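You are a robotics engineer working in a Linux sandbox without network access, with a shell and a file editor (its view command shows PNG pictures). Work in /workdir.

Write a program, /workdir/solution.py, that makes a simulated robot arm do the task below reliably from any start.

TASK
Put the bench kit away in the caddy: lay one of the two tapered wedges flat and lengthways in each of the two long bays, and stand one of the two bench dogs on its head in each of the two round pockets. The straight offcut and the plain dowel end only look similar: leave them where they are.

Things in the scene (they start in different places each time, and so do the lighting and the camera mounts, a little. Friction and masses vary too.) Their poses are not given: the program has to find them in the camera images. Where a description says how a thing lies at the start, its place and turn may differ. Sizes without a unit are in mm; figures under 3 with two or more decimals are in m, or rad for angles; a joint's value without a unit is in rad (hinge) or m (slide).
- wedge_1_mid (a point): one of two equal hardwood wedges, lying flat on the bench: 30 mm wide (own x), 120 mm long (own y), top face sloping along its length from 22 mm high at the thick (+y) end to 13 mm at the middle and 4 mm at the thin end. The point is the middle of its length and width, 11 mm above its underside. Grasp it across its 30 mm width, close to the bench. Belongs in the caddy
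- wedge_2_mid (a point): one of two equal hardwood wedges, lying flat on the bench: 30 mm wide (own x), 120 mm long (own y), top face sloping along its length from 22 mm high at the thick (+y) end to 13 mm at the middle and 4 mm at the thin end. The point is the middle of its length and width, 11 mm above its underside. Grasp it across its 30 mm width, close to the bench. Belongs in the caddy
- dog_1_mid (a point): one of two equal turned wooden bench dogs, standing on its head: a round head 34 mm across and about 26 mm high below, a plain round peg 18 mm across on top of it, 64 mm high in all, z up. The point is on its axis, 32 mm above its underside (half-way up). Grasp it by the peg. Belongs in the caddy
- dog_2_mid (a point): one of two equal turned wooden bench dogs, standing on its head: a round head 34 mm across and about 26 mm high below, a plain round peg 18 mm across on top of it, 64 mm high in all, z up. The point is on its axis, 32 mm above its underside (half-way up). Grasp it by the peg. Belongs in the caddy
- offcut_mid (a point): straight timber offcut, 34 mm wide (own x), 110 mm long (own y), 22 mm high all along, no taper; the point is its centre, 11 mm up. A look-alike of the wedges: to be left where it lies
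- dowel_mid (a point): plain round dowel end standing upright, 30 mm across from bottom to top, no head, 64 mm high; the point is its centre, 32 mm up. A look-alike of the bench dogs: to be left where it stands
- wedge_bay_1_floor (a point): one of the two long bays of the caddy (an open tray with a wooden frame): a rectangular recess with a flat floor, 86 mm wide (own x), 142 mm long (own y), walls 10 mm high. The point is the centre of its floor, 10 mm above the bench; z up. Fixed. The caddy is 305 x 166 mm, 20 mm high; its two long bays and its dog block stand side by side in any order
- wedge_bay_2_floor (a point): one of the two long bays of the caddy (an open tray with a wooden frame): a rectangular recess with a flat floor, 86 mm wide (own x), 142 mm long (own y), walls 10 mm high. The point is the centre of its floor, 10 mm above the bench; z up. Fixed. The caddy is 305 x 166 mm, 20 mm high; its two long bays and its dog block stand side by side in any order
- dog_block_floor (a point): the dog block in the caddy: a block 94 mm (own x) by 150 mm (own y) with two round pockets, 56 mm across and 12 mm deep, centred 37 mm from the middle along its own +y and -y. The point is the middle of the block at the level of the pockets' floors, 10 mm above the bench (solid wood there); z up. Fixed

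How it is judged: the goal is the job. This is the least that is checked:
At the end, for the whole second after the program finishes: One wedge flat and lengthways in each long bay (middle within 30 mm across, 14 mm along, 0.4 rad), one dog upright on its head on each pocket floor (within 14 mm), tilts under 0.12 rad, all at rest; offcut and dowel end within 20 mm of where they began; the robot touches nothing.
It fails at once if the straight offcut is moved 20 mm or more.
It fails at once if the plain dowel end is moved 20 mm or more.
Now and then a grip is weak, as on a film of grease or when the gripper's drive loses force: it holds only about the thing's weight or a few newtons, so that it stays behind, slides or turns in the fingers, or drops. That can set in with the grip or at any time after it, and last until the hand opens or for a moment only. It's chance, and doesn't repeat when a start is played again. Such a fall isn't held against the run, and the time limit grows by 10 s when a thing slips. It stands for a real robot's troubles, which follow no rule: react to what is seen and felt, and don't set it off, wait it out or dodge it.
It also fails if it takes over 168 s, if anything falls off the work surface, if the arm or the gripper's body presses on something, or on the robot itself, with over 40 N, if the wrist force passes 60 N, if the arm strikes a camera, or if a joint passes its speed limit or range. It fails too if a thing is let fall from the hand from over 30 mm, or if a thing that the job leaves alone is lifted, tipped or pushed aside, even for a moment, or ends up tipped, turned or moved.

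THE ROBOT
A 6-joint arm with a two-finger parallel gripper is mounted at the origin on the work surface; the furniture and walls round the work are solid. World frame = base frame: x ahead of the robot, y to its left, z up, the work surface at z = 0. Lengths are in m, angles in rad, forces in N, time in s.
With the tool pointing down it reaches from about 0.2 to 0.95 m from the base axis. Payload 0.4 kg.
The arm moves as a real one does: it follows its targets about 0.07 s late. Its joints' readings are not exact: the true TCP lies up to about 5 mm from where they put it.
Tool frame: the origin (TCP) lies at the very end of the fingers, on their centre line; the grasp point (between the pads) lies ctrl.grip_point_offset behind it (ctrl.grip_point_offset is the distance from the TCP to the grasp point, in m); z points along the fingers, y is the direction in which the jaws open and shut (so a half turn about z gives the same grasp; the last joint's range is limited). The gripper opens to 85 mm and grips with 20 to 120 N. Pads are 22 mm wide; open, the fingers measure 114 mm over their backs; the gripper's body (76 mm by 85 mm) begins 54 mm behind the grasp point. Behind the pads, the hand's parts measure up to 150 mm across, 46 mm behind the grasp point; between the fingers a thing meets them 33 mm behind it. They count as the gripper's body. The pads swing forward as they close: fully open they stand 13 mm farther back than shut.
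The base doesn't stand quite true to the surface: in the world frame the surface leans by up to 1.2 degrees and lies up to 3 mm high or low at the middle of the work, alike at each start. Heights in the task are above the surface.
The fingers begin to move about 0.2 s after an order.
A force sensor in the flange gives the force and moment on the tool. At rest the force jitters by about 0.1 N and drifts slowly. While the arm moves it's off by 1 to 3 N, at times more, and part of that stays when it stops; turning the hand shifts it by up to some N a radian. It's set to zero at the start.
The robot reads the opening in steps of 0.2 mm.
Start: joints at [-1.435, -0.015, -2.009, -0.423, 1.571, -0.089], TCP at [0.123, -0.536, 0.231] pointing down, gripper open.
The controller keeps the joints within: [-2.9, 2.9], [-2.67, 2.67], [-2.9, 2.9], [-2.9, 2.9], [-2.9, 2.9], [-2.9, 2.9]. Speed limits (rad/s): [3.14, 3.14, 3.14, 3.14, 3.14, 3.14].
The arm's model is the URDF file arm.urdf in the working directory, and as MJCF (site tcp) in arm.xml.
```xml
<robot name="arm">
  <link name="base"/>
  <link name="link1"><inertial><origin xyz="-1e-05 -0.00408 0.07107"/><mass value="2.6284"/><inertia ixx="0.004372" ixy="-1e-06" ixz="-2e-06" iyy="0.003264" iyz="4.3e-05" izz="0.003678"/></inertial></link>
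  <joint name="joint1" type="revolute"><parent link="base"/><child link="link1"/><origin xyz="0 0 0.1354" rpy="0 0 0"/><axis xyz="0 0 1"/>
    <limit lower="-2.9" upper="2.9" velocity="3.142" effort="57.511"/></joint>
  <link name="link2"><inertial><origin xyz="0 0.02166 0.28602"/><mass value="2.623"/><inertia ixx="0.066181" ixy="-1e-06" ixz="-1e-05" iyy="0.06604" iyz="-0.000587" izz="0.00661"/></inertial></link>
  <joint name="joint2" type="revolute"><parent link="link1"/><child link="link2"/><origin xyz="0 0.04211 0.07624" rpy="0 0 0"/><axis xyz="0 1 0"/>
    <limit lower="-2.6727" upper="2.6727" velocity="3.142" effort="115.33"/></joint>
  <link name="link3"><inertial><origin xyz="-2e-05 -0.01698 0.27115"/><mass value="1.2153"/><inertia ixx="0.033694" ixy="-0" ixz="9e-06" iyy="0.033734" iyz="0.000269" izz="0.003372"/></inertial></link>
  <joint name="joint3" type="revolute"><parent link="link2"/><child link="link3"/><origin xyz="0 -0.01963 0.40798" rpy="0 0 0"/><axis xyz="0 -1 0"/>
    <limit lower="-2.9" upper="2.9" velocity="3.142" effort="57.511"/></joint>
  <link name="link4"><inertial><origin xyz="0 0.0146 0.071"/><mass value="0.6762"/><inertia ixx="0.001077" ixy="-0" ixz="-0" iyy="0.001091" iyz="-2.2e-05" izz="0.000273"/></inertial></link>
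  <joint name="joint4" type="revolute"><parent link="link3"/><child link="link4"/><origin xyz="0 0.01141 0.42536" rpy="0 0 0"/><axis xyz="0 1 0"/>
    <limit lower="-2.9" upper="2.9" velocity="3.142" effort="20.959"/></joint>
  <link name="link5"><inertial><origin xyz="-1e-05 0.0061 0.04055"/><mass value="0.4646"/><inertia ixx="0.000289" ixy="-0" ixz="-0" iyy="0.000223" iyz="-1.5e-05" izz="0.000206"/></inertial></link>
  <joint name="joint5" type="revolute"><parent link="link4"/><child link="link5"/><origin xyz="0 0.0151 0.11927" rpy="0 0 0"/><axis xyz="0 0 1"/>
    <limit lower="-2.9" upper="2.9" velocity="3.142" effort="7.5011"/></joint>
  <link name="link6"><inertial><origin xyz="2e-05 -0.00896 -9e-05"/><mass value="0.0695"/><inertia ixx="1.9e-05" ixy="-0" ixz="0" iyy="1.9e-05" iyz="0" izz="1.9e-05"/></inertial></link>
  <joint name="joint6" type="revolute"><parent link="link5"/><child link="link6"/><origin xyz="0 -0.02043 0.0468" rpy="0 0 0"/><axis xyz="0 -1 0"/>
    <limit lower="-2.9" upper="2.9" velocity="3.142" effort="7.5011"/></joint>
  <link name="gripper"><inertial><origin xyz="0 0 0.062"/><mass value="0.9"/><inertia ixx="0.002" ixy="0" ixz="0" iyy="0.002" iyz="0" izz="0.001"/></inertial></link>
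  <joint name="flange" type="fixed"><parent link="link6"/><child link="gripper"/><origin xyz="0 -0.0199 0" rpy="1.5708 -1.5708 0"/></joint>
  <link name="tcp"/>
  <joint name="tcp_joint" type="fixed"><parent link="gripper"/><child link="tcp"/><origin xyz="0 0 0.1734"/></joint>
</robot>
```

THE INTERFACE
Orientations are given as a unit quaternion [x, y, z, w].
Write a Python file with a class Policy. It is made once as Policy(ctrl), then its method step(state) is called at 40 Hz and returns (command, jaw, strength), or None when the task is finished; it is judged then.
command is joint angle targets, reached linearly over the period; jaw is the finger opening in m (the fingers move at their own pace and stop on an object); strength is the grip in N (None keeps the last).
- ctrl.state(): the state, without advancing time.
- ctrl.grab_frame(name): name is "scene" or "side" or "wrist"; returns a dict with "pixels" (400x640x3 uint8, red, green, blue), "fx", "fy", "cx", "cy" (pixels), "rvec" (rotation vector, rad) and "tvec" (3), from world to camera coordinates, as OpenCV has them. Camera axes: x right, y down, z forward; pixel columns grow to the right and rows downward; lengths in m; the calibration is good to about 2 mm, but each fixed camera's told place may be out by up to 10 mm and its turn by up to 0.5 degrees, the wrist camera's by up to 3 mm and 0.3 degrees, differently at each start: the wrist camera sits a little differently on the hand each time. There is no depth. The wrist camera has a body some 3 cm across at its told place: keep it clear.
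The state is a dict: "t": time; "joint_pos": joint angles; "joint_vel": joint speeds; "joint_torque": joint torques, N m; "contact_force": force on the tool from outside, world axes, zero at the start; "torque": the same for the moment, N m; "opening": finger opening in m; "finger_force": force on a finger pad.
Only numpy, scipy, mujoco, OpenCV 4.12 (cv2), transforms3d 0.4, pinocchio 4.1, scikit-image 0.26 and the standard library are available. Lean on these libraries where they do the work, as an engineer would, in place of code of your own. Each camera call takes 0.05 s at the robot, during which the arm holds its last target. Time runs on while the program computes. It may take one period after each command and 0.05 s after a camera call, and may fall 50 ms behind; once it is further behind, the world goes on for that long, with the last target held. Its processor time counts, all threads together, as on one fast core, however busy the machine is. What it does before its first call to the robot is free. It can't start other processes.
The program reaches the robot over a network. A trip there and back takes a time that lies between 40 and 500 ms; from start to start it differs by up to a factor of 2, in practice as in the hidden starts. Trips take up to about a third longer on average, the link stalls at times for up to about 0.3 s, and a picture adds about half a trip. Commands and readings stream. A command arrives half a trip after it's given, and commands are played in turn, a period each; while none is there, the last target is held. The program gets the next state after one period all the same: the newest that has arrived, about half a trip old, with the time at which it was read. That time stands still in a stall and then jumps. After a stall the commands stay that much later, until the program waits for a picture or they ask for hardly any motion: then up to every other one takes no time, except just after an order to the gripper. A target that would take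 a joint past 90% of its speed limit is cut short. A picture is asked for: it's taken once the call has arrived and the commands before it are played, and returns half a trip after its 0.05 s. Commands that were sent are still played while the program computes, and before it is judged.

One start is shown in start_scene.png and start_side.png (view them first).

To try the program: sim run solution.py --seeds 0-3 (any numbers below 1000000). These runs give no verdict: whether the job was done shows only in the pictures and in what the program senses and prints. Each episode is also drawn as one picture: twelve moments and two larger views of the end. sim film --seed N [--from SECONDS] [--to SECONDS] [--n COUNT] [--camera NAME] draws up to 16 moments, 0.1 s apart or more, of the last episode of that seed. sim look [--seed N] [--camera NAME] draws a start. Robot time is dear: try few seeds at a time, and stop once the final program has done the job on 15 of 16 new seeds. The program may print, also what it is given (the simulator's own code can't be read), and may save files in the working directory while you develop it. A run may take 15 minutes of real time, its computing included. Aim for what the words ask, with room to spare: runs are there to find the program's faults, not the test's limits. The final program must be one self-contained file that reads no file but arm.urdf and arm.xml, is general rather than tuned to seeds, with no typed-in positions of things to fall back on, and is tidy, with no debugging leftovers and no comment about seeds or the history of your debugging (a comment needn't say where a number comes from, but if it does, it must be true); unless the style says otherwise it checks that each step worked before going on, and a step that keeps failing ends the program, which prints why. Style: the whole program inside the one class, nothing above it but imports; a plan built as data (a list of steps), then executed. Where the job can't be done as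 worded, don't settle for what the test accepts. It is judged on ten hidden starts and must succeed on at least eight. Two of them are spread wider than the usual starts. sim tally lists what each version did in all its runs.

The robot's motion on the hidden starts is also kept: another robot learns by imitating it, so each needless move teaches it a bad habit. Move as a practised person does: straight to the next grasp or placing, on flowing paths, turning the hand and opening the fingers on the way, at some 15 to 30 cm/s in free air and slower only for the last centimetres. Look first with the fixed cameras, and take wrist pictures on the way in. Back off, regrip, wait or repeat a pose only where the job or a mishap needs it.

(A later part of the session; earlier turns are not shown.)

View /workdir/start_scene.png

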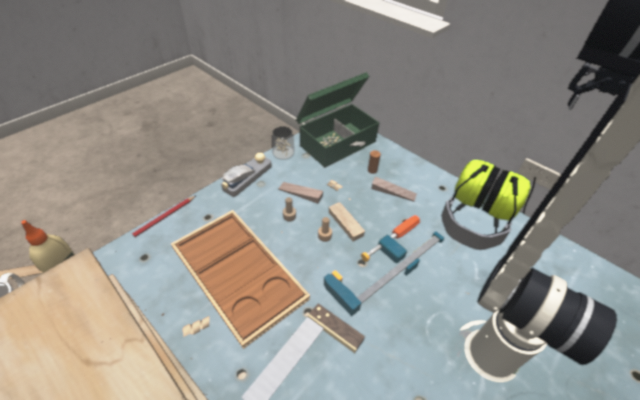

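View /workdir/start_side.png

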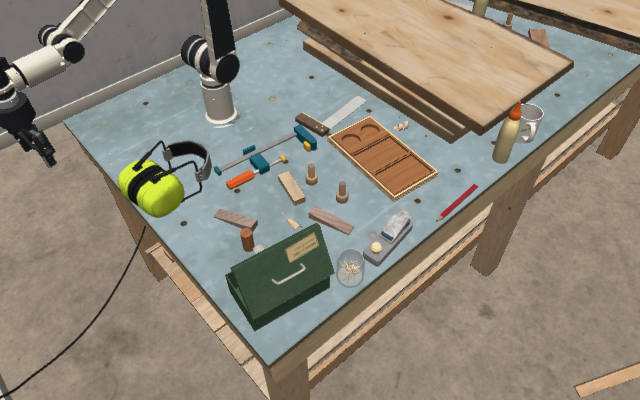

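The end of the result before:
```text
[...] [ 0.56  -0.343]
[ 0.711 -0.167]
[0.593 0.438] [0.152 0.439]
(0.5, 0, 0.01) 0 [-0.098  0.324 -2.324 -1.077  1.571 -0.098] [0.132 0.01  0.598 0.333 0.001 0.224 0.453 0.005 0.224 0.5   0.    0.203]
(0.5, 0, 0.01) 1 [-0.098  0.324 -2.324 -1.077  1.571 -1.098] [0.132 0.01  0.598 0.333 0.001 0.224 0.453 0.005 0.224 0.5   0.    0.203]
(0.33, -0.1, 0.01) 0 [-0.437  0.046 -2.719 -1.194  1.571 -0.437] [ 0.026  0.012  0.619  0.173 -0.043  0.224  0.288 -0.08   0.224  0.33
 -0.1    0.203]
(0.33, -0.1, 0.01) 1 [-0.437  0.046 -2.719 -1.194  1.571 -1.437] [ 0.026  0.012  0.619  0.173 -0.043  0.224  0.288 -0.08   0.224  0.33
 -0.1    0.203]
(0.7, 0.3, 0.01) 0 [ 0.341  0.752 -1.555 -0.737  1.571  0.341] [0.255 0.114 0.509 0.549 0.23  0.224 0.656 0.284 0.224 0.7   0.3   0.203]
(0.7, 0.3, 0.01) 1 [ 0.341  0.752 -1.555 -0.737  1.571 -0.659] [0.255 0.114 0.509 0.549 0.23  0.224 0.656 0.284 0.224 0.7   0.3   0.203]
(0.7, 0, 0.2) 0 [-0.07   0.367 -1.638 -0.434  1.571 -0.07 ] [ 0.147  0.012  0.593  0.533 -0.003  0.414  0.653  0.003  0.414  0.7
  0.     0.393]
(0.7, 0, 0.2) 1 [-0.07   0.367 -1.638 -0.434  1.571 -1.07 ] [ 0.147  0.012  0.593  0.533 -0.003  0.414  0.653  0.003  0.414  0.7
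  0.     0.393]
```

```bash
cd /workdir; cat > dev/c.py <<'E'
import numpy as np, pickle, glob, cv2
np.set_printoptions(precision=2,suppress=True)
fs=sorted(glob.glob('data/cap*'),key=lambda f:int(f.split('cap')[1].split('_')[0]))
rows=[]
for fn in [fs[0],fs[4],fs[10],fs[11]]:
    D=pickle.load(open(fn,'rb'));r=[]
    for n,sl in (('scene',np.s_[130:350,110:480]),('side',np.s_[100:320,120:490])):
        im=np.log(cv2.GaussianBlur(D[n]['pixels'].astype(np.float32),(0,0),.7)+4)[sl]
        a=im[...,0]-im[...,1];b=im[...,1]-im[...,2]
        k=(a<-.08)&(a>-.3);print(n,np.median(a[k]),np.median(b[k]),np.percentile(a[k],[5,95]),np.exp(np.median(im[k],0)))
        r+=[cv2.applyColorMap(np.clip((x+.25)*300,0,255).astype(np.uint8),cv2.COLORMAP_TURBO) for x in (a,b)]
    rows.append(np.hstack(r))
cv2.imwrite('pics/c.png',cv2.resize(np.vstack(rows),None,fx=1.3,fy=1.3))
D=pickle.load(open(fs[0],'rb'))
for n,o,pts in (('scene',(160,60),dict(wedge=(960,460),wedge2=(410,462),wside=(335,530),off=(650,590),offs=(640,622),dog=(700,510),peg=(703,465),dowel=(405,540),dtop=(402,495),floor=(450,800),frame=(500,682),shav=(625,460),ground=(200,300),wall=(1000,200),bench=(900,430))),('side',(90,80),dict(wedge=(425,480),wedge2=(1010,515),wside=(438,538),off=(780,365),offs=(765,390),dog=(697,475),peg=(695,435),dowel=(980,435),dtop=(983,394),floor=(1170,360),shav=(745,500),bench=(600,480)))):
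    for k,p in pts.items():
        u,v=(np.array(p)/3.5+o).astype(int);c=D[n]['pixels'][v-1:v+1,u-1:u+1].mean((0,1));l=np.log(c+4);print(n,k,c,np.array([l[0]-l[1],l[1]-l[2]]))
E
python3 dev/c.py
```

View /workdir/pics/c.png

```text
scene -0.09109402 0.065570354 [-0.22 -0.08] [175.47 192.12 179.93]
side -0.08510113 0.070575714 [-0.25 -0.08] [154.51 168.21 156.26]
scene -0.11410618 -0.033766747 [-0.24 -0.1 ] [169.23 189.7  196.17]
side -0.10598755 -0.031377792 [-0.24 -0.09] [150.59 167.44 172.37]
scene -0.14673233 0.16386843 [-0.23 -0.08] [74.8  87.42 69.88]
side -0.100355625 0.1842351 [-0.16 -0.08] [88.83 98.11 79.78]
scene -0.08402705 0.01796484 [-0.27 -0.08] [131.98 143.53 140.2 ]
side -0.14115953 0.19360256 [-0.21 -0.08] [ 90.61 106.91  84.94]
scene wedge [198.5  165.25 137.25] [0.18 0.18]
scene wedge2 [180.25 153.5  130.5 ] [0.16 0.16]
scene wside [93.5 82.5 72. ] [0.12 0.13]
scene off [231.5 207.  160.5] [0.11 0.25]
scene offs [118.75 100.75  79.75] [0.16 0.22]
scene dog [141.5  112.    81.25] [0.23 0.31]
scene peg [122.75  98.25  72.  ] [0.21 0.3 ]
scene dowel [99.75 64.75 42.  ] [0.41 0.4 ]
scene dtop [192.5  126.75  80.25] [0.41 0.44]
scene floor [192.   127.75  80.25] [0.4  0.45]
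scene frame [226.5  219.   174.75] [0.03 0.22]
scene shav [206.75 182.   145.75] [0.12 0.22]
scene ground [136.5  126.   109.75] [0.08 0.13]
scene wall [131.5  128.5  122.25] [0.02 0.05]
scene bench [129.25 132.   122.  ] [-0.02  0.08]
side wedge [179.25 141.75 116.5 ] [0.23 0.19]
side wedge2 [175.75 153.25 129.75] [0.13 0.16]
side wside [99.5 80.  66. ] [0.21 0.18]
side off [215.25 182.75 139.25] [0.16 0.27]
side offs [134.5  116.75  94.5 ] [0.14 0.2 ]
side dog [144.75 111.25  78.  ] [0.26 0.34]
side peg [146.5  111.5   78.75] [0.26 0.33]
side dowel [111.5   69.5   42.25] [0.45 0.46]
side dtop [177.75 113.5   67.25] [0.44 0.5 ]
side floor [164.25 104.75  63.  ] [0.44 0.48]
side shav [226.5  196.75 154.  ] [0.14 0.24]
side bench [159.5  172.75 160.75] [-0.08  0.07]
```

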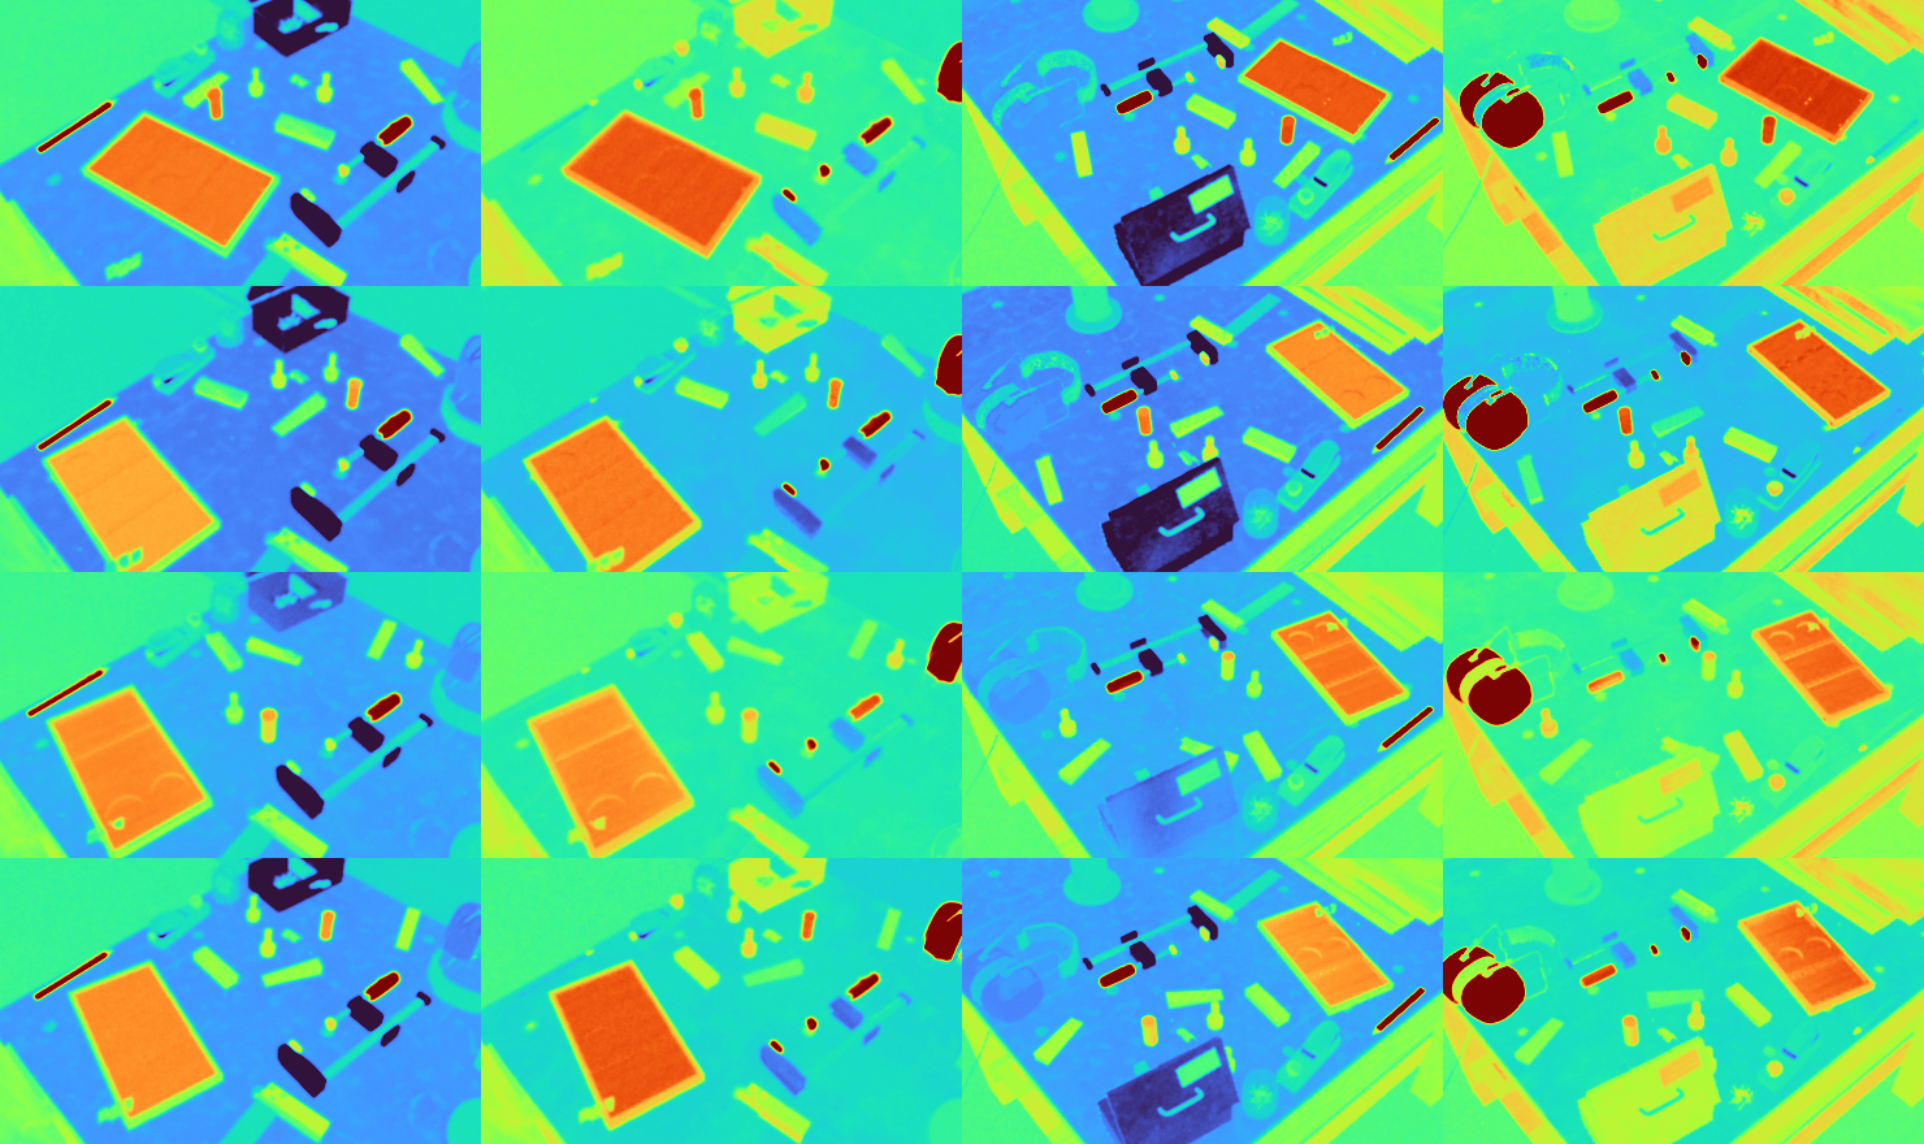

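```bash
cd /workdir; cat > dev/probe.py <<'E'
import numpy as np, pickle, mujoco
from scipy.spatial.transform import Rotation as Rot
class Policy:
    def __init__(s, ctrl):
        s.c=ctrl; s.m=mujoco.MjModel.from_xml_path('arm.xml'); s.d=mujoco.MjData(s.m); s.g=s.main(); s.jaw=.085; s.log=[]; s.pics=[]
    def step(s,st):
        s.st=st
        try: next(s.g)
        except StopIteration:
            pickle.dump((s.log,s.pics),open('/workdir/data/probe.pkl','wb')); return None
        s.log.append((st,s.pose.copy(),s.jaw,s.fk(st['joint_pos'])[0]))
        return s.q.copy(),s.jaw,40.
    def fk(s,q):
        s.d.qpos[:]=q; mujoco.mj_kinematics(s.m,s.d); return s.d.site_xpos[0].copy(),s.d.site_xmat[0].reshape(3,3).copy()
    def ik(s,p):
        R=Rot.from_euler('z',p[3]).as_matrix()@np.diag([1,-1,-1.])
        for i in range(4):
            x,r=s.fk(s.q); mujoco.mj_comPos(s.m,s.d); J=np.zeros((6,6)); mujoco.mj_jacSite(s.m,s.d,J[:3],J[3:],0)
            s.q=s.q+np.linalg.solve(J,np.r_[p[:3]-x,Rot.from_matrix(R@r.T).as_rotvec()])
        s.pose=np.array(p)
    def go(s,p,T):
        a=s.pose.copy();n=int(T*40)
        for i in range(1,n+1):
            u=i/n;s.ik(a+(np.array(p)-a)*(3*u*u-2*u**3));yield
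    def wait(s,n):
        for i in range(n): yield
    def pic(s,n='wrist'):
        s.pics.append((s.c.grab_frame(n),s.pose.copy(),s.c.state()))
    def touch(s):
        yield from s.wait(8)
        f0=s.st['contact_force'][2]
        while s.st['contact_force'][2]-f0<4 and s.pose[2]>-.015:
            s.ik(s.pose-(0,0,.01/40,0));yield
        yield from s.wait(16)
    def main(s):
        s.q=s.st['joint_pos'].copy();x,r=s.fk(s.q);s.pose=np.r_[x,np.arctan2(r[1,0],r[0,0])]
        s.jaw=.05
        yield from s.go((.36,-.295,.2,-.45),1.6)
        yield from s.go((.36,-.295,.1,-.45),.8); s.pic(); yield from s.wait(8); s.pic()
        yield from s.go((.46,-.121,.13,0),1.2); s.pic()
        yield from s.go((.40,-.16,.09,0),.6)
        yield from s.go((.40,-.16,.014,0),.8); s.jaw=.02
        yield from s.touch()
        s.jaw=.05
        yield from s.go((.40,-.16,.1,0),.8)
        yield from s.go((.53,.2,.2,.2),1.6); s.pic()
        yield from s.go((.44,.2,.09,1.78),1.2); s.pic()
        yield from s.go((.53,.17,.12,.2),1.2); s.pic()
        yield from s.go((.46,-.121,.12,0),1.4)
        yield from s.go((.46,-.121,.036,0),1.); s.pic()
        s.jaw=0
        yield from s.wait(40); s.pic()
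        yield from s.go((.46,-.121,.13,0),.8)
        yield from s.go((.53,.17,.12,.2),1.4); s.pic()
        yield from s.go((.46,-.121,.12,0),1.4)
        yield from s.go((.46,-.121,.042,0),.8)
        yield from s.touch()
        s.jaw=.05
        yield from s.wait(30)
        yield from s.go((.46,-.121,.12,0),.8)
E
sim run dev/probe.py --seeds 1; cat > dev/p.py <<'E'
import numpy as np,pickle,cv2
np.set_printoptions(precision=4,suppress=True,linewidth=160)
log,pics=pickle.load(open('data/probe.pkl','rb'))
ims=[p[0]['pixels'] for p in pics]
cv2.imwrite('pics/p.png',np.vstack([np.hstack(ims[i:i+3]) for i in (0,3,6)])[...,::-1])
for i,(st,p,j,x) in enumerate(log):
    if p[2]<.045 and (i%3==0 or abs(st['contact_force'][2])>3): print(i,round(st['t'],3),round(p[2],4),j,x,st['contact_force'].round(1),round(st['opening'],4),round(st['finger_force'],1))
E
python3 dev/p.py
```

View /workdir/pics/p.png

```text
seed 1: ran (26.1 s)
  peaks (forces smoothed over 0.04 s; joint_speed as a share of its limit): {'wrist_N': 30.34, 'joint_speed': 0.62}
seed 1 drawn, picture: /workdir/pics/film_15_1.png
1 run
195 5.408 0.038 0.05 [ 0.4011 -0.1599  0.0637] [0.7 4.  0.4] 0.0501 0.0
198 5.483 0.0287 0.05 [ 0.4012 -0.1595  0.0531] [1.2 5.  0.9] 0.0501 0.0
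201 5.55 0.021 0.05 [ 0.4013 -0.1592  0.0436] [1.9 4.5 1.1] 0.0501 0.0
204 5.625 0.0159 0.05 [ 0.4012 -0.159   0.0336] [0.7 4.9 0.7] 0.0501 0.0
207 5.708 0.014 0.05 [ 0.4011 -0.159   0.0243] [ 1.   4.3 -0.5] 0.0501 0.0
210 5.783 0.014 0.02 [ 0.4009 -0.1589  0.0182] [1.5 4.5 0. ] 0.0501 0.0
213 5.858 0.014 0.02 [ 0.4006 -0.159   0.0151] [1.2 4.4 0.2] 0.0501 0.0
216 5.933 0.0137 0.02 [ 0.4007 -0.1592  0.0146] [1.1 4.8 0.8] 0.0501 0.0
219 6.008 0.013 0.02 [ 0.4007 -0.1594  0.0145] [0.8 4.9 0.8] 0.0501 0.0
222 6.083 0.0122 0.02 [ 0.4007 -0.1595  0.0144] [1.3 4.7 1.2] 0.0418 0.0
225 6.158 0.0115 0.02 [ 0.4006 -0.1595  0.0137] [1.1 4.9 0.5] 0.0304 0.0
228 6.233 0.0107 0.02 [ 0.4005 -0.1596  0.0128] [0.9 5.2 0.7] 0.0206 0.0
231 6.3 0.01 0.02 [ 0.4003 -0.1596  0.012 ] [0.9 4.9 0.5] 0.02 0.0
234 6.383 0.0092 0.02 [ 0.4002 -0.1597  0.0111] [0.7 4.8 0.7] 0.02 0.0
237 6.45 0.0085 0.02 [ 0.4001 -0.1598  0.0104] [1.2 4.8 0.8] 0.02 0.0
240 6.525 0.0077 0.02 [ 0.4001 -0.1599  0.0096] [1.7 4.4 0.8] 0.02 0.0
243 6.608 0.007 0.02 [ 0.4    -0.16    0.0087] [1.5 4.9 0.6] 0.02 0.0
246 6.683 0.0062 0.02 [ 0.4   -0.16   0.008] [1.2 4.7 0.9] 0.02 0.0
249 6.758 0.0055 0.02 [ 0.4    -0.16    0.0072] [1.4 4.6 1.1] 0.02 0.0
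252 6.833 0.0047 0.02 [ 0.4    -0.16    0.0065] [1.3 5.  0.6] 0.02 0.0
255 6.9 0.004 0.02 [ 0.4    -0.16    0.0058] [1.4 4.9 0.7] 0.02 0.0
258 6.983 0.0032 0.02 [ 0.4   -0.16   0.005] [1.7 4.8 0.9] 0.02 0.0
261 7.058 0.0025 0.02 [ 0.4    -0.16    0.0042] [1.8 4.5 0.7] 0.02 0.0
264 7.133 0.0017 0.02 [ 0.4    -0.16    0.0035] [1.2 4.7 1.3] 0.02 0.0
267 7.2 0.001 0.02 [ 0.4    -0.16    0.0028] [1.  4.4 0.8] 0.02 0.0
270 7.275 0.0002 0.02 [ 0.4   -0.16   0.002] [1.3 4.2 0.7] 0.02 0.0
273 7.35 -0.0005 0.02 [ 0.4    -0.16    0.0013] [0.9 4.2 1. ] 0.02 0.0
276 7.433 -0.0013 0.02 [ 0.4    -0.16    0.0005] [1.2 4.6 1.1] 0.02 0.0
279 7.508 -0.002 0.02 [ 0.4    -0.16   -0.0003] [0.8 4.5 1.2] 0.02 0.0
282 7.583 -0.0028 0.02 [ 0.4   -0.16  -0.001] [1.  4.6 1.1] 0.02 0.0
285 7.65 -0.0035 0.02 [ 0.4    -0.16   -0.0017] [1.4 4.3 0.9] 0.02 0.0
286 7.675 -0.0035 0.02 [ 0.4001 -0.16   -0.0018] [-2.   5.9  7.1] 0.02 3.1
287 7.7 -0.0035 0.02 [ 0.4001 -0.1601 -0.0019] [-5.   7.3 12.6] 0.02 5.8
288 7.733 -0.0035 0.02 [ 0.4001 -0.1601 -0.002 ] [-8.4  8.9 18.5] 0.02 8.7
289 7.75 -0.0035 0.02 [ 0.4002 -0.1601 -0.002 ] [-9.9  9.2 21.3] 0.02 10.0
290 7.783 -0.0035 0.02 [ 0.4002 -0.1601 -0.002 ] [-12.8  10.7  26.1] 0.02 12.5
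291 7.808 -0.0035 0.02 [ 0.4002 -0.1601 -0.002 ] [-13.7  11.5  28. ] 0.02 13.5
292 7.833 -0.0035 0.02 [ 0.4002 -0.1601 -0.002 ] [-13.6  11.3  27.6] 0.02 13.2
293 7.858 -0.0035 0.02 [ 0.4002 -0.1601 -0.002 ] [-13.   11.   26.8] 0.02 12.9
294 7.875 -0.0035 0.02 [ 0.4002 -0.1601 -0.002 ] [-12.9  11.   26.6] 0.02 12.8
295 7.9 -0.0035 0.02 [ 0.4002 -0.1601 -0.002 ] [-12.9  10.9  26.3] 0.02 12.6
296 7.933 -0.0035 0.02 [ 0.4002 -0.1601 -0.002 ] [-12.6  10.9  26.2] 0.02 12.5
297 7.95 -0.0035 0.02 [ 0.4002 -0.1601 -0.002 ] [-12.7  10.8  26. ] 0.02 12.5
298 7.983 -0.0035 0.02 [ 0.4002 -0.1601 -0.002 ] [-12.7  10.7  26.1] 0.02 12.5
299 8.0 -0.0035 0.02 [ 0.4002 -0.1601 -0.002 ] [-12.7  10.9  26.2] 0.02 12.5
300 8.025 -0.0035 0.02 [ 0.4002 -0.1601 -0.002 ] [-12.8  10.9  26. ] 0.02 12.5
301 8.05 -0.0035 0.02 [ 0.4002 -0.1601 -0.002 ] [-12.6  11.   26.1] 0.02 12.5
302 8.075 -0.0032 0.05 [ 0.4002 -0.1601 -0.002 ] [-12.6  10.8  26.1] 0.02 12.5
303 8.1 -0.0023 0.05 [ 0.4002 -0.1601 -0.002 ] [-12.6  10.7  26.1] 0.02 12.5
304 8.133 -0.0009 0.05 [ 0.4002 -0.1601 -0.002 ] [-12.7  10.9  26. ] 0.02 12.5
305 8.158 0.0009 0.05 [ 0.4002 -0.1601 -0.002 ] [-12.5  11.   26. ] 0.02 12.5
306 8.175 0.0033 0.05 [ 0.4002 -0.1601 -0.002 ] [-12.7  10.9  26.2] 0.02 12.5
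307 8.2 0.0061 0.05 [ 0.4002 -0.1601 -0.002 ] [-12.5  10.9  26. ] 0.02 12.5
308 8.233 0.0092 0.05 [ 0.4002 -0.1601 -0.002 ] [-11.3  10.4  23. ] 0.02 11.1
309 8.258 0.0127 0.05 [ 0.4001 -0.1601 -0.0019] [-4.5  6.8 11. ] 0.02 5.0
312 8.325 0.0248 0.05 [ 0.3989 -0.1595 -0.0003] [ 0.9  4.9 -0.9] 0.02 0.0
315 8.4 0.0386 0.05 [ 0.3984 -0.1592  0.0066] [ 1.8  4.7 -0.2] 0.0237 0.0
582 15.625 0.0428 0.05 [ 0.4602 -0.1196  0.0609] [ 1.2  4.5 -0.2] 0.0501 0.0
585 15.7 0.0384 0.05 [ 0.4598 -0.1198  0.0564] [0.5 4.2 1. ] 0.0501 0.0
588 15.775 0.0362 0.05 [ 0.4609 -0.1202  0.0513] [ 1.5  4.6 -0.1] 0.0501 0.0
591 16.083 0.036 0 [ 0.4601 -0.1202  0.0359] [1.1 4.2 1.1] 0.0501 0.0
594 16.167 0.036 0 [ 0.4601 -0.1204  0.036 ] [1.1 4.5 1.2] 0.0501 0.0
597 16.242 0.036 0 [ 0.4601 -0.1206  0.036 ] [0.9 4.5 1.3] 0.0501 0.0
600 16.308 0.036 0 [ 0.46   -0.1207  0.036 ] [1.  4.6 1.1] 0.0501 0.0
603 16.383 0.036 0 [ 0.46   -0.1208  0.036 ] [1.2 4.4 1. ] 0.0452 0.0
606 16.467 0.036 0 [ 0.46   -0.1209  0.036 ] [1.1 4.5 1. ] 0.0329 0.0
609 16.542 0.036 0 [ 0.46   -0.1209  0.036 ] [0.9 4.5 1.1] 0.0218 0.0
612 16.608 0.036 0 [ 0.4601 -0.1212  0.0361] [2.  4.1 2.5] 0.0162 39.9
615 16.692 0.036 0 [ 0.4601 -0.1211  0.0361] [1.3 4.5 2.5] 0.0162 39.6
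618 16.767 0.036 0 [ 0.4601 -0.1211  0.0361] [1.  4.6 2.5] 0.0162 39.7
621 16.842 0.036 0 [ 0.4601 -0.1211  0.0361] [0.9 4.6 2.4] 0.0162 39.7
624 16.908 0.036 0 [ 0.4601 -0.1211  0.0361] [0.9 4.6 2.4] 0.0162 39.7
627 16.983 0.036 0 [ 0.4601 -0.1211  0.0361] [1.  4.5 2.6] 0.0162 39.7
630 17.067 0.0363 0 [ 0.4601 -0.1211  0.0361] [0.8 4.5 2.4] 0.0162 39.7
633 17.308 0.04 0 [ 0.4601 -0.1211  0.0361] [1.  4.7 2.5] 0.0162 39.7
635 17.367 0.0447 0 [ 0.4601 -0.1211  0.0361] [1.4 4.4 3.2] 0.0162 39.7
804 21.767 0.0422 0 [ 0.4604 -0.1196  0.0548] [1.7 4.4 0.4] 0.0162 39.4
807 21.842 0.042 0 [ 0.4602 -0.1195  0.0477] [1.4 4.8 0.5] 0.0162 39.4
810 21.917 0.042 0 [ 0.4601 -0.1196  0.0435] [0.6 4.5 0. ] 0.0162 39.4
813 21.983 0.042 0 [ 0.4602 -0.1198  0.0424] [ 0.8  4.4 -0.3] 0.0162 39.4
816 22.058 0.0413 0 [ 0.4603 -0.12    0.0423] [ 1.1  4.5 -0.1] 0.0162 39.4
819 22.133 0.0405 0 [ 0.4603 -0.1201  0.0423] [1.2 4.7 0.1] 0.0162 39.4
822 22.208 0.0398 0 [ 0.4603 -0.1202  0.0419] [1.3 4.5 0.2] 0.0162 39.4
825 22.292 0.039 0 [ 0.4604 -0.1203  0.0411] [1.4 4.5 0.6] 0.0162 39.4
828 22.367 0.0383 0 [ 0.4605 -0.1205  0.0403] [1.3 4.8 0.6] 0.0162 39.4
831 22.442 0.0375 0 [ 0.4604 -0.1206  0.0395] [1.5 4.6 0.6] 0.0162 39.4
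834 22.517 0.0368 0 [ 0.4602 -0.1207  0.0386] [1.2 4.4 0.8] 0.0162 39.4
837 22.592 0.036 0 [ 0.4602 -0.1208  0.0378] [1.3 5.1 1.1] 0.0162 39.4
840 22.658 0.0353 0 [ 0.4601 -0.1209  0.0371] [1.3 4.8 0.8] 0.0162 39.4
843 22.733 0.0345 0 [ 0.4601 -0.1209  0.0363] [1.4 4.5 0.4] 0.0162 39.4
844 22.758 0.0345 0 [ 0.4601 -0.121   0.0361] [0.5 4.7 4. ] 0.0162 39.9
845 22.792 0.0345 0 [ 0.4604 -0.1211  0.0361] [1.  5.  4.4] 0.0162 39.9
846 22.817 0.0345 0 [ 0.4606 -0.1212  0.0361] [0.5 4.9 5.7] 0.0162 40.1
847 22.833 0.0345 0 [ 0.4607 -0.1212  0.0361] [0.6 5.  6.4] 0.0162 40.2
848 22.867 0.0345 0 [ 0.461  -0.1213  0.0361] [0.3 5.3 8.3] 0.0162 40.4
849 22.883 0.0345 0 [ 0.4611 -0.1214  0.0361] [0.2 5.6 8.9] 0.0162 40.5
850 22.917 0.0345 0 [ 0.4612 -0.1214  0.0361] [0.  5.5 9.2] 0.0162 40.5
851 22.942 0.0345 0 [ 0.4613 -0.1214  0.0361] [0.  5.8 9.1] 0.0162 40.5
852 22.967 0.0345 0 [ 0.4613 -0.1214  0.0361] [-0.1  5.7  8.9] 0.0162 40.5
853 22.992 0.0345 0 [ 0.4613 -0.1214  0.0361] [-0.1  5.6  8.8] 0.0162 40.5
854 23.017 0.0345 0 [ 0.4613 -0.1214  0.0361] [-0.   5.7  8.8] 0.0162 40.5
855 23.042 0.0345 0 [ 0.4613 -0.1214  0.0361] [-0.2  5.6  8.7] 0.0162 40.5
856 23.067 0.0345 0 [ 0.4613 -0.1214  0.0361] [-0.   5.9  8.8] 0.0162 40.5
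857 23.083 0.0345 0 [ 0.4613 -0.1214  0.0361] [-0.   5.7  8.8] 0.0162 40.5
858 23.117 0.0345 0 [ 0.4613 -0.1214  0.0361] [0.  5.6 8.9] 0.0162 40.5
859 23.142 0.0345 0 [ 0.4613 -0.1214  0.0361] [-0.1  5.8  9. ] 0.0162 40.5
860 23.167 0.0345 0.05 [ 0.4613 -0.1214  0.0361] [-0.   5.6  8.9] 0.0162 40.5
861 23.192 0.0345 0.05 [ 0.4613 -0.1214  0.0361] [-0.1  5.6  8.8] 0.0162 40.5
862 23.208 0.0345 0.05 [ 0.4613 -0.1214  0.0361] [-0.1  5.7  8.8] 0.0162 40.5
863 23.242 0.0345 0.05 [ 0.4613 -0.1214  0.0361] [-0.1  5.6  8.9] 0.0162 40.5
864 23.258 0.0345 0.05 [ 0.4613 -0.1214  0.0361] [0.1 5.6 8.8] 0.0162 40.5
865 23.292 0.0345 0.05 [ 0.4613 -0.1214  0.0361] [-0.   5.6  8.9] 0.0162 40.5
866 23.308 0.0345 0.05 [ 0.4613 -0.1214  0.0361] [-0.1  5.4  8.8] 0.0162 40.5
867 23.342 0.0345 0.05 [ 0.4613 -0.1214  0.0361] [-0.3  5.6  8.8] 0.0162 40.5
868 23.358 0.0345 0.05 [ 0.4613 -0.1214  0.0361] [-0.1  5.9  8.8] 0.0162 40.5
869 23.383 0.0345 0.05 [ 0.4613 -0.1214  0.0361] [-0.   5.7  9. ] 0.0162 40.5
870 23.417 0.0345 0.05 [ 0.4613 -0.1214  0.0361] [-0.   5.6  8.9] 0.0162 40.5
871 23.442 0.0345 0.05 [ 0.4613 -0.1214  0.0361] [-0.1  5.6  8.7] 0.0162 40.5
872 23.467 0.0345 0.05 [ 0.4612 -0.1215  0.0359] [2.3 4.8 3.4] 0.0176 1.0
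873 23.492 0.0345 0.05 [ 0.4607 -0.1214  0.0355] [1.  4.4 0.1] 0.0209 0.0
876 23.567 0.0345 0.05 [ 0.4605 -0.1212  0.035 ] [1.1 5.1 0.8] 0.032 0.0
879 23.633 0.0345 0.05 [ 0.4604 -0.1212  0.0348] [1.2 4.8 0.8] 0.042 0.0
882 23.717 0.0345 0.05 [ 0.4602 -0.1211  0.0346] [1.4 4.8 0.7] 0.0499 0.0
885 23.792 0.0345 0.05 [ 0.4601 -0.1211  0.0345] [1.5 4.8 0.8] 0.0501 0.0
888 23.858 0.0345 0.05 [ 0.4601 -0.1211  0.0345] [1.4 4.8 0.8] 0.0501 0.0
891 23.942 0.0355 0.05 [ 0.46   -0.121   0.0344] [1.9 4.8 0.6] 0.0501 0.0
894 24.008 0.0401 0.05 [ 0.46   -0.121   0.0344] [1.5 4.8 0.8] 0.0501 0.0
```

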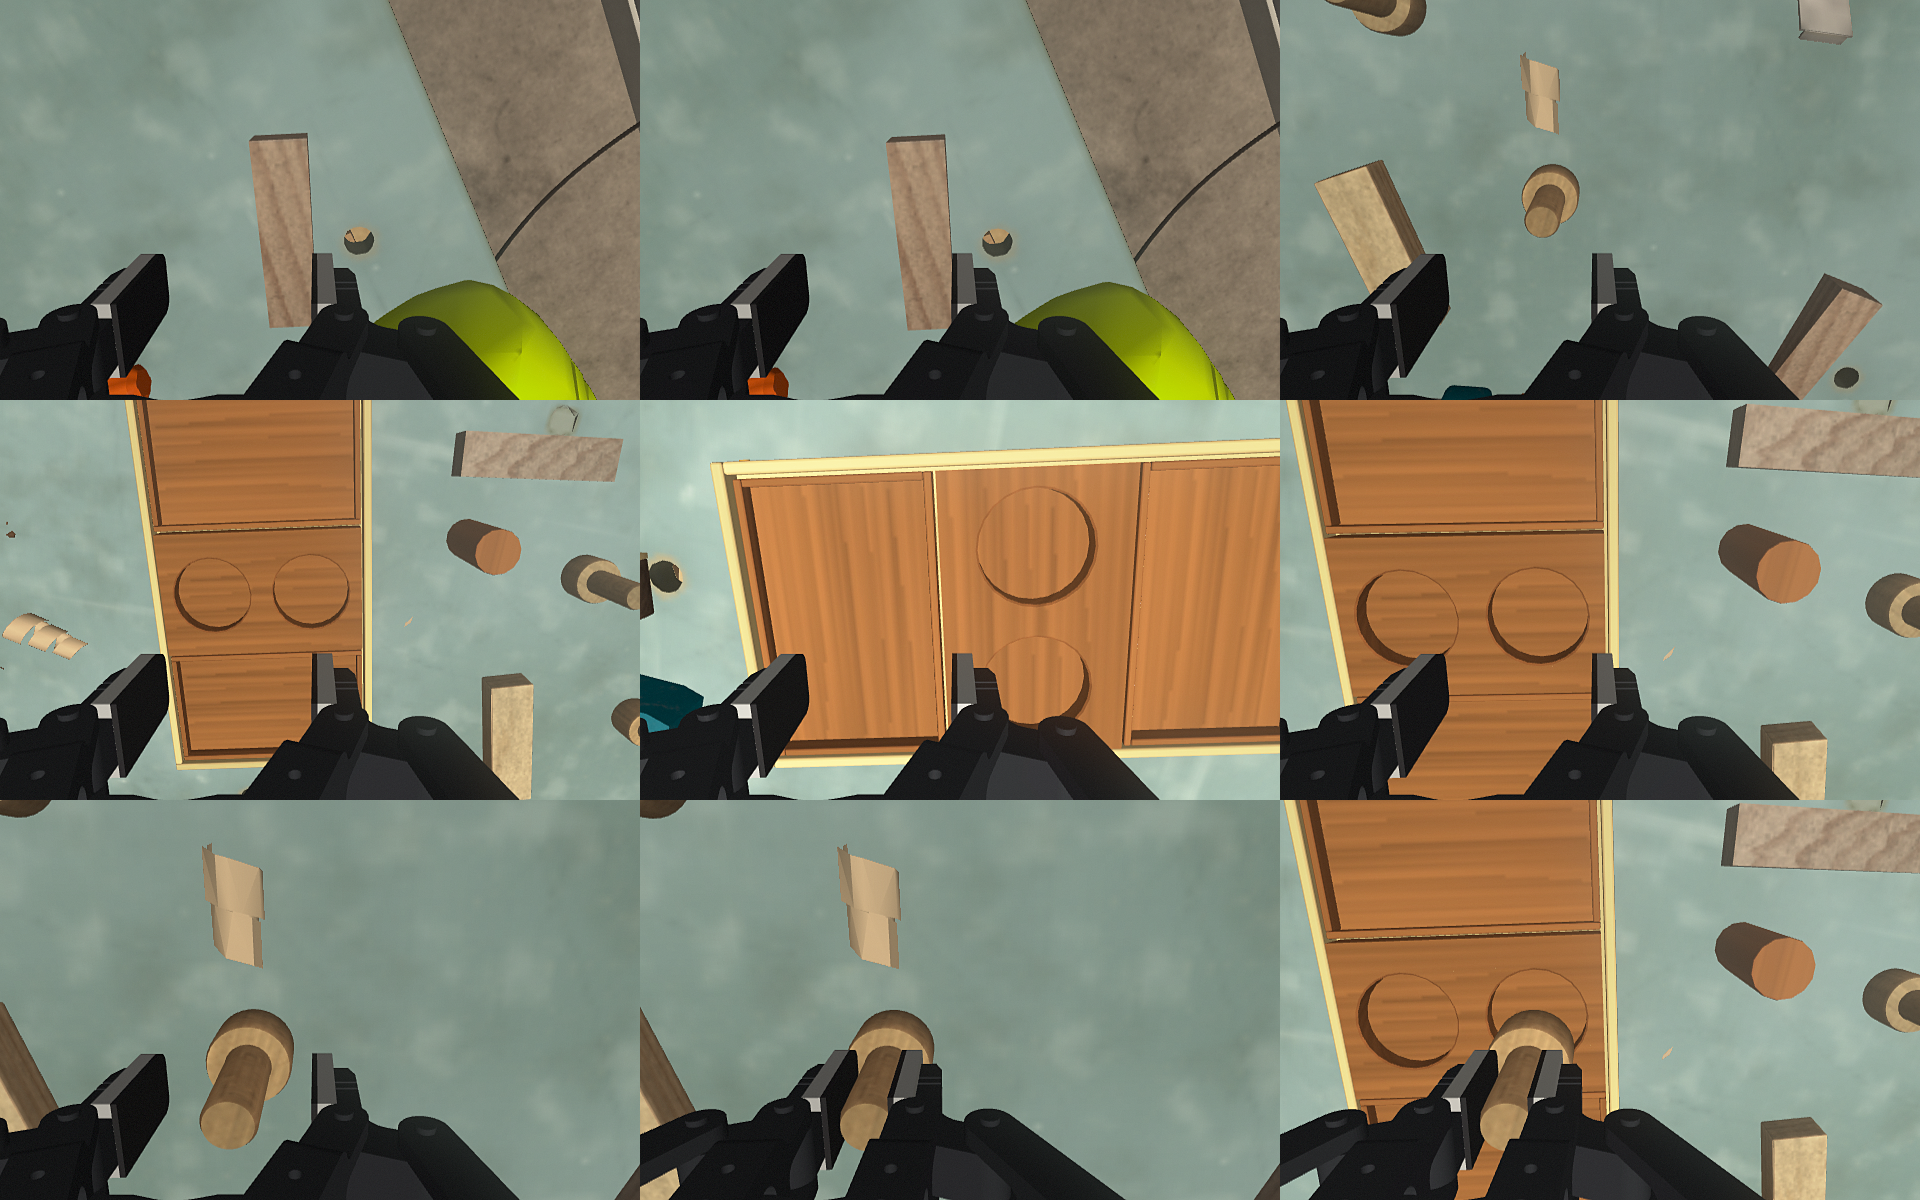

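```bash
cd /workdir; cat > dev/p2.py <<'E'
import numpy as np,pickle,cv2
np.set_printoptions(precision=2,suppress=True,linewidth=160)
log,pics=pickle.load(open('data/probe.pkl','rb'))
M=np.vstack([np.hstack([p[0]['pixels'] for p in pics[i:i+3]]) for i in (0,3,6)])
def ch(p):
    c=M[p[1]-2:p[1]+3,p[0]-2:p[0]+3].mean((0,1));l=np.log(c+4);return c,np.array([l[0]-l[1],l[1]-l[2]])
b=ch((150,100))[1];print(b)
for k,p in dict(b2=(900,900),b3=(1100,420),b4=(1700,700),wedge=(280,200),wside=(459,455),w2=(540,455),off=(1360,220),offs=(1385,190),dog=(255,1020),dogtop=(278,1055),peg=(238,1080),pegtop=(227,1125),dowel=(1735,550),dtop=(1790,570),floor=(850,600),dark=(1330,470),frame=(900,457),frame2=(1612,500),shav=(235,880),ground=(520,100),pad=(320,1080),body=(360,1170),padin=(140,1100)).items():
    c,l=ch(p);print(k,c,l-b)
f=pics[4][0];Rm=cv2.Rodrigues(f['rvec'])[0];K=np.array([[f['fx'],0,f['cx']],[0,f['fy'],f['cy']],[0,0,1]])
r=.00025;c,s=np.cos(.245),np.sin(.245)
A=np.array([[r*c,r*s,.31],[r*s,-r*c,.26],[0,0,.018],[0,0,1]])
cv2.imwrite('pics/p.png',cv2.warpPerspective(f['pixels'],K@np.c_[Rm,f['tvec']]@A,(1400,900),flags=cv2.WARP_INVERSE_MAP|cv2.INTER_CUBIC)[...,::-1])
cv2.imwrite('pics/p2.png',cv2.resize(np.hstack([pics[6][0]['pixels'][180:380,160:340],pics[3][0]['pixels'][100:300,460:640]]),None,fx=4,fy=4,interpolation=cv2.INTER_CUBIC)[...,::-1])
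E
python3 dev/p2.py
```

View /workdir/pics/p.png

View /workdir/pics/p2.png

```text
[-0.13  0.08]
b2 [130.44 134.52 116.88] [0.1  0.05]
b3 [177.48 199.52 183.92] [ 0.02 -0.  ]
b4 [157.64 178.28 165.88] [ 0.01 -0.01]
wedge [161.68 136.24 109.4 ] [0.3  0.13]
wside [77.44 74.2  65.6 ] [0.17 0.03]
w2 [173.52 153.92 129.6 ] [0.25 0.08]
off [174.76 150.4  108.32] [0.28 0.24]
offs [96.44 77.76 56.72] [0.34 0.21]
dog [103.6   80.08  54.72] [0.38 0.28]
dogtop [173.72 140.8   94.68] [0.34 0.3 ]
peg [105.72  78.92  51.84] [0.41 0.31]
pegtop [154.32 124.64  83.64] [0.34 0.3 ]
dowel [80.08 66.72 53.8 ] [0.31 0.12]
dtop [175.88 120.52  74.76] [0.5  0.38]
floor [173.72 113.28  63.36] [0.55 0.47]
dark [113.24  71.64  39.52] [0.57 0.47]
frame [249.2  235.12 161.48] [0.19 0.29]
frame2 [230.32 213.76 141.88] [0.21 0.32]
shav [194.44 167.04 126.88] [0.28 0.18]
ground [128.48 114.08  95.76] [0.25 0.09]
pad [81.04 80.12 76.6 ] [ 0.14 -0.04]
body [38.88 39.12 40.92] [ 0.13 -0.12]
padin [15.48 15.2  14.76] [ 0.15 -0.06]
```

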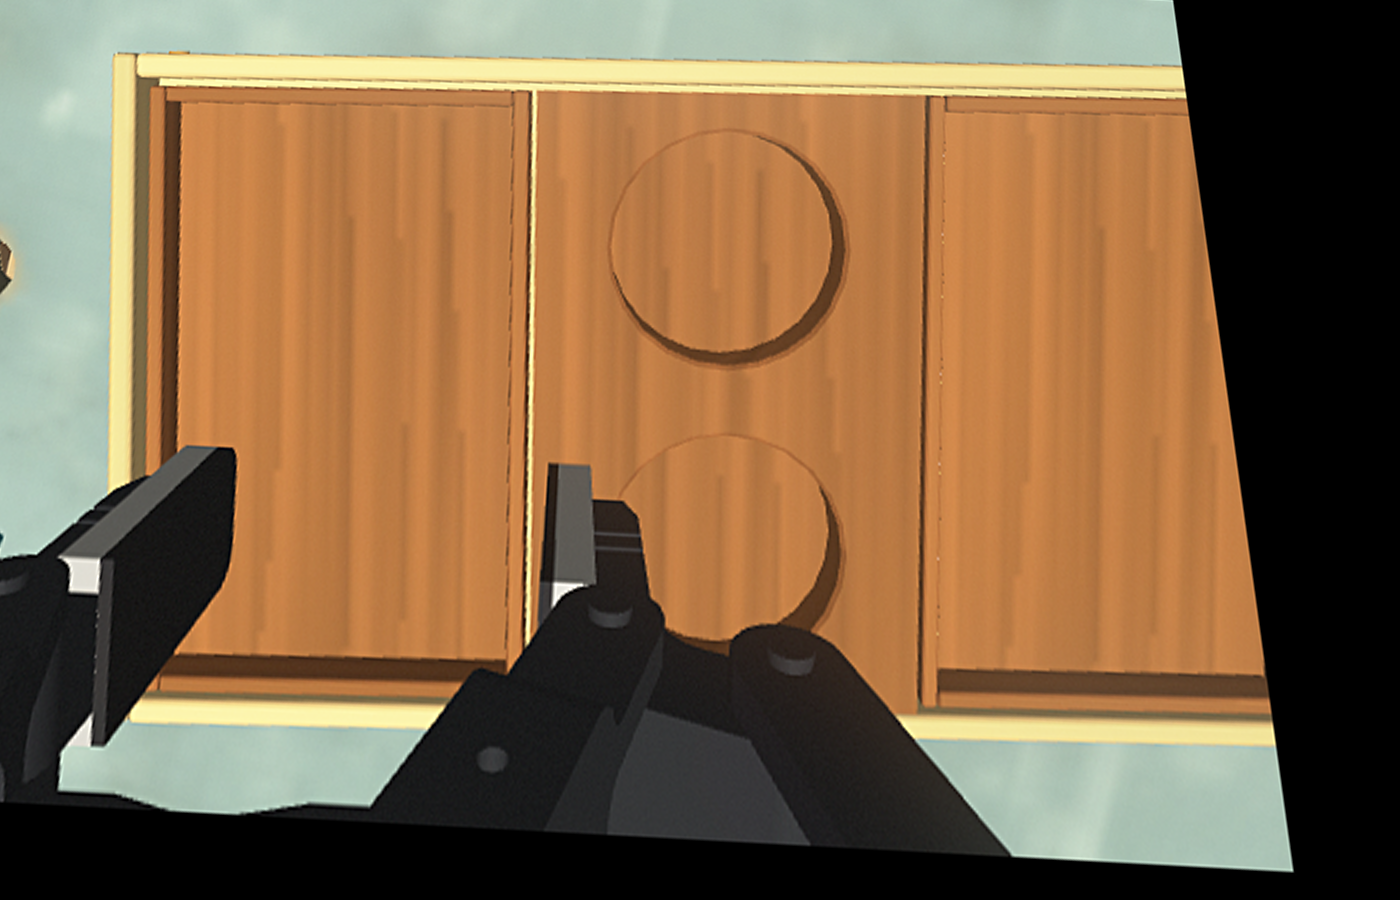

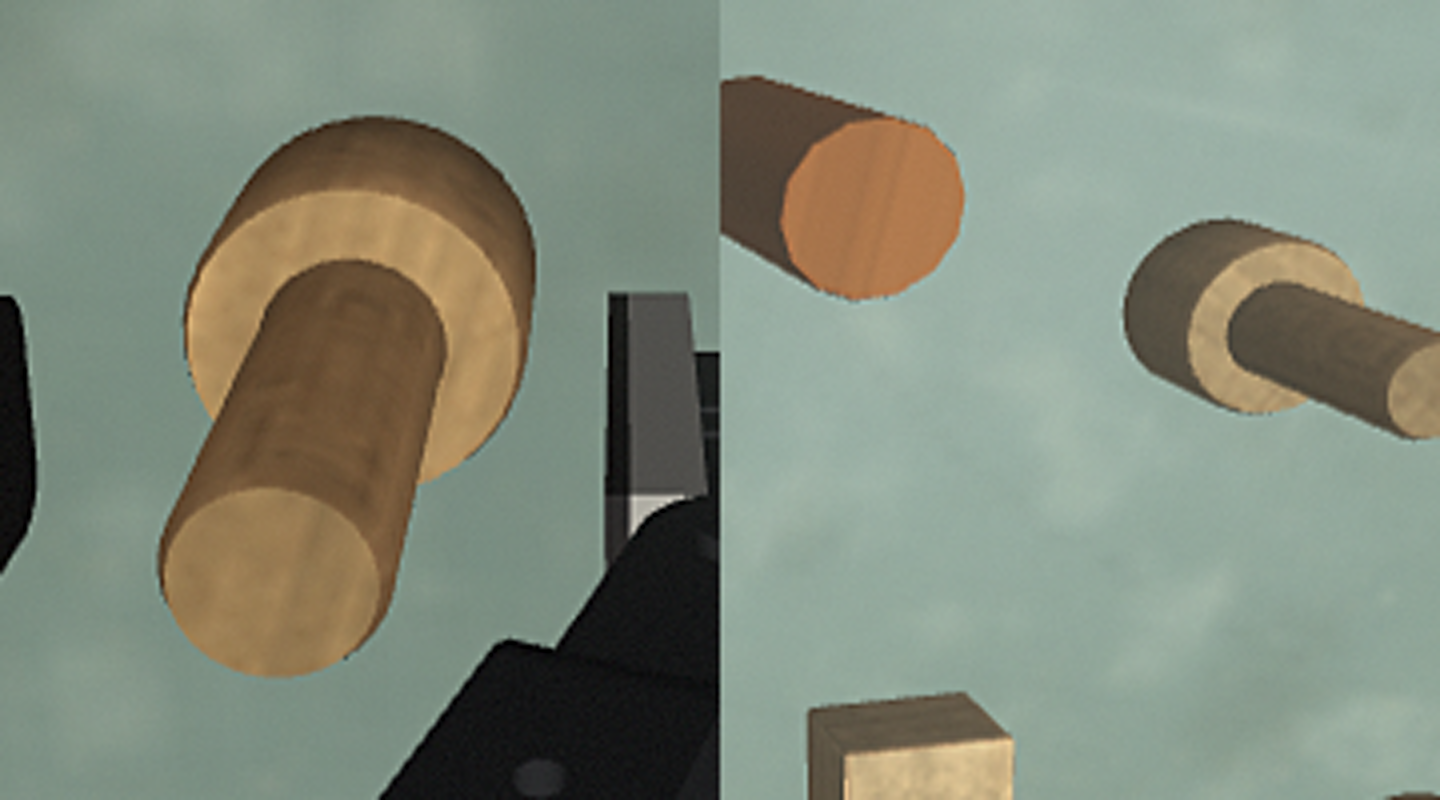

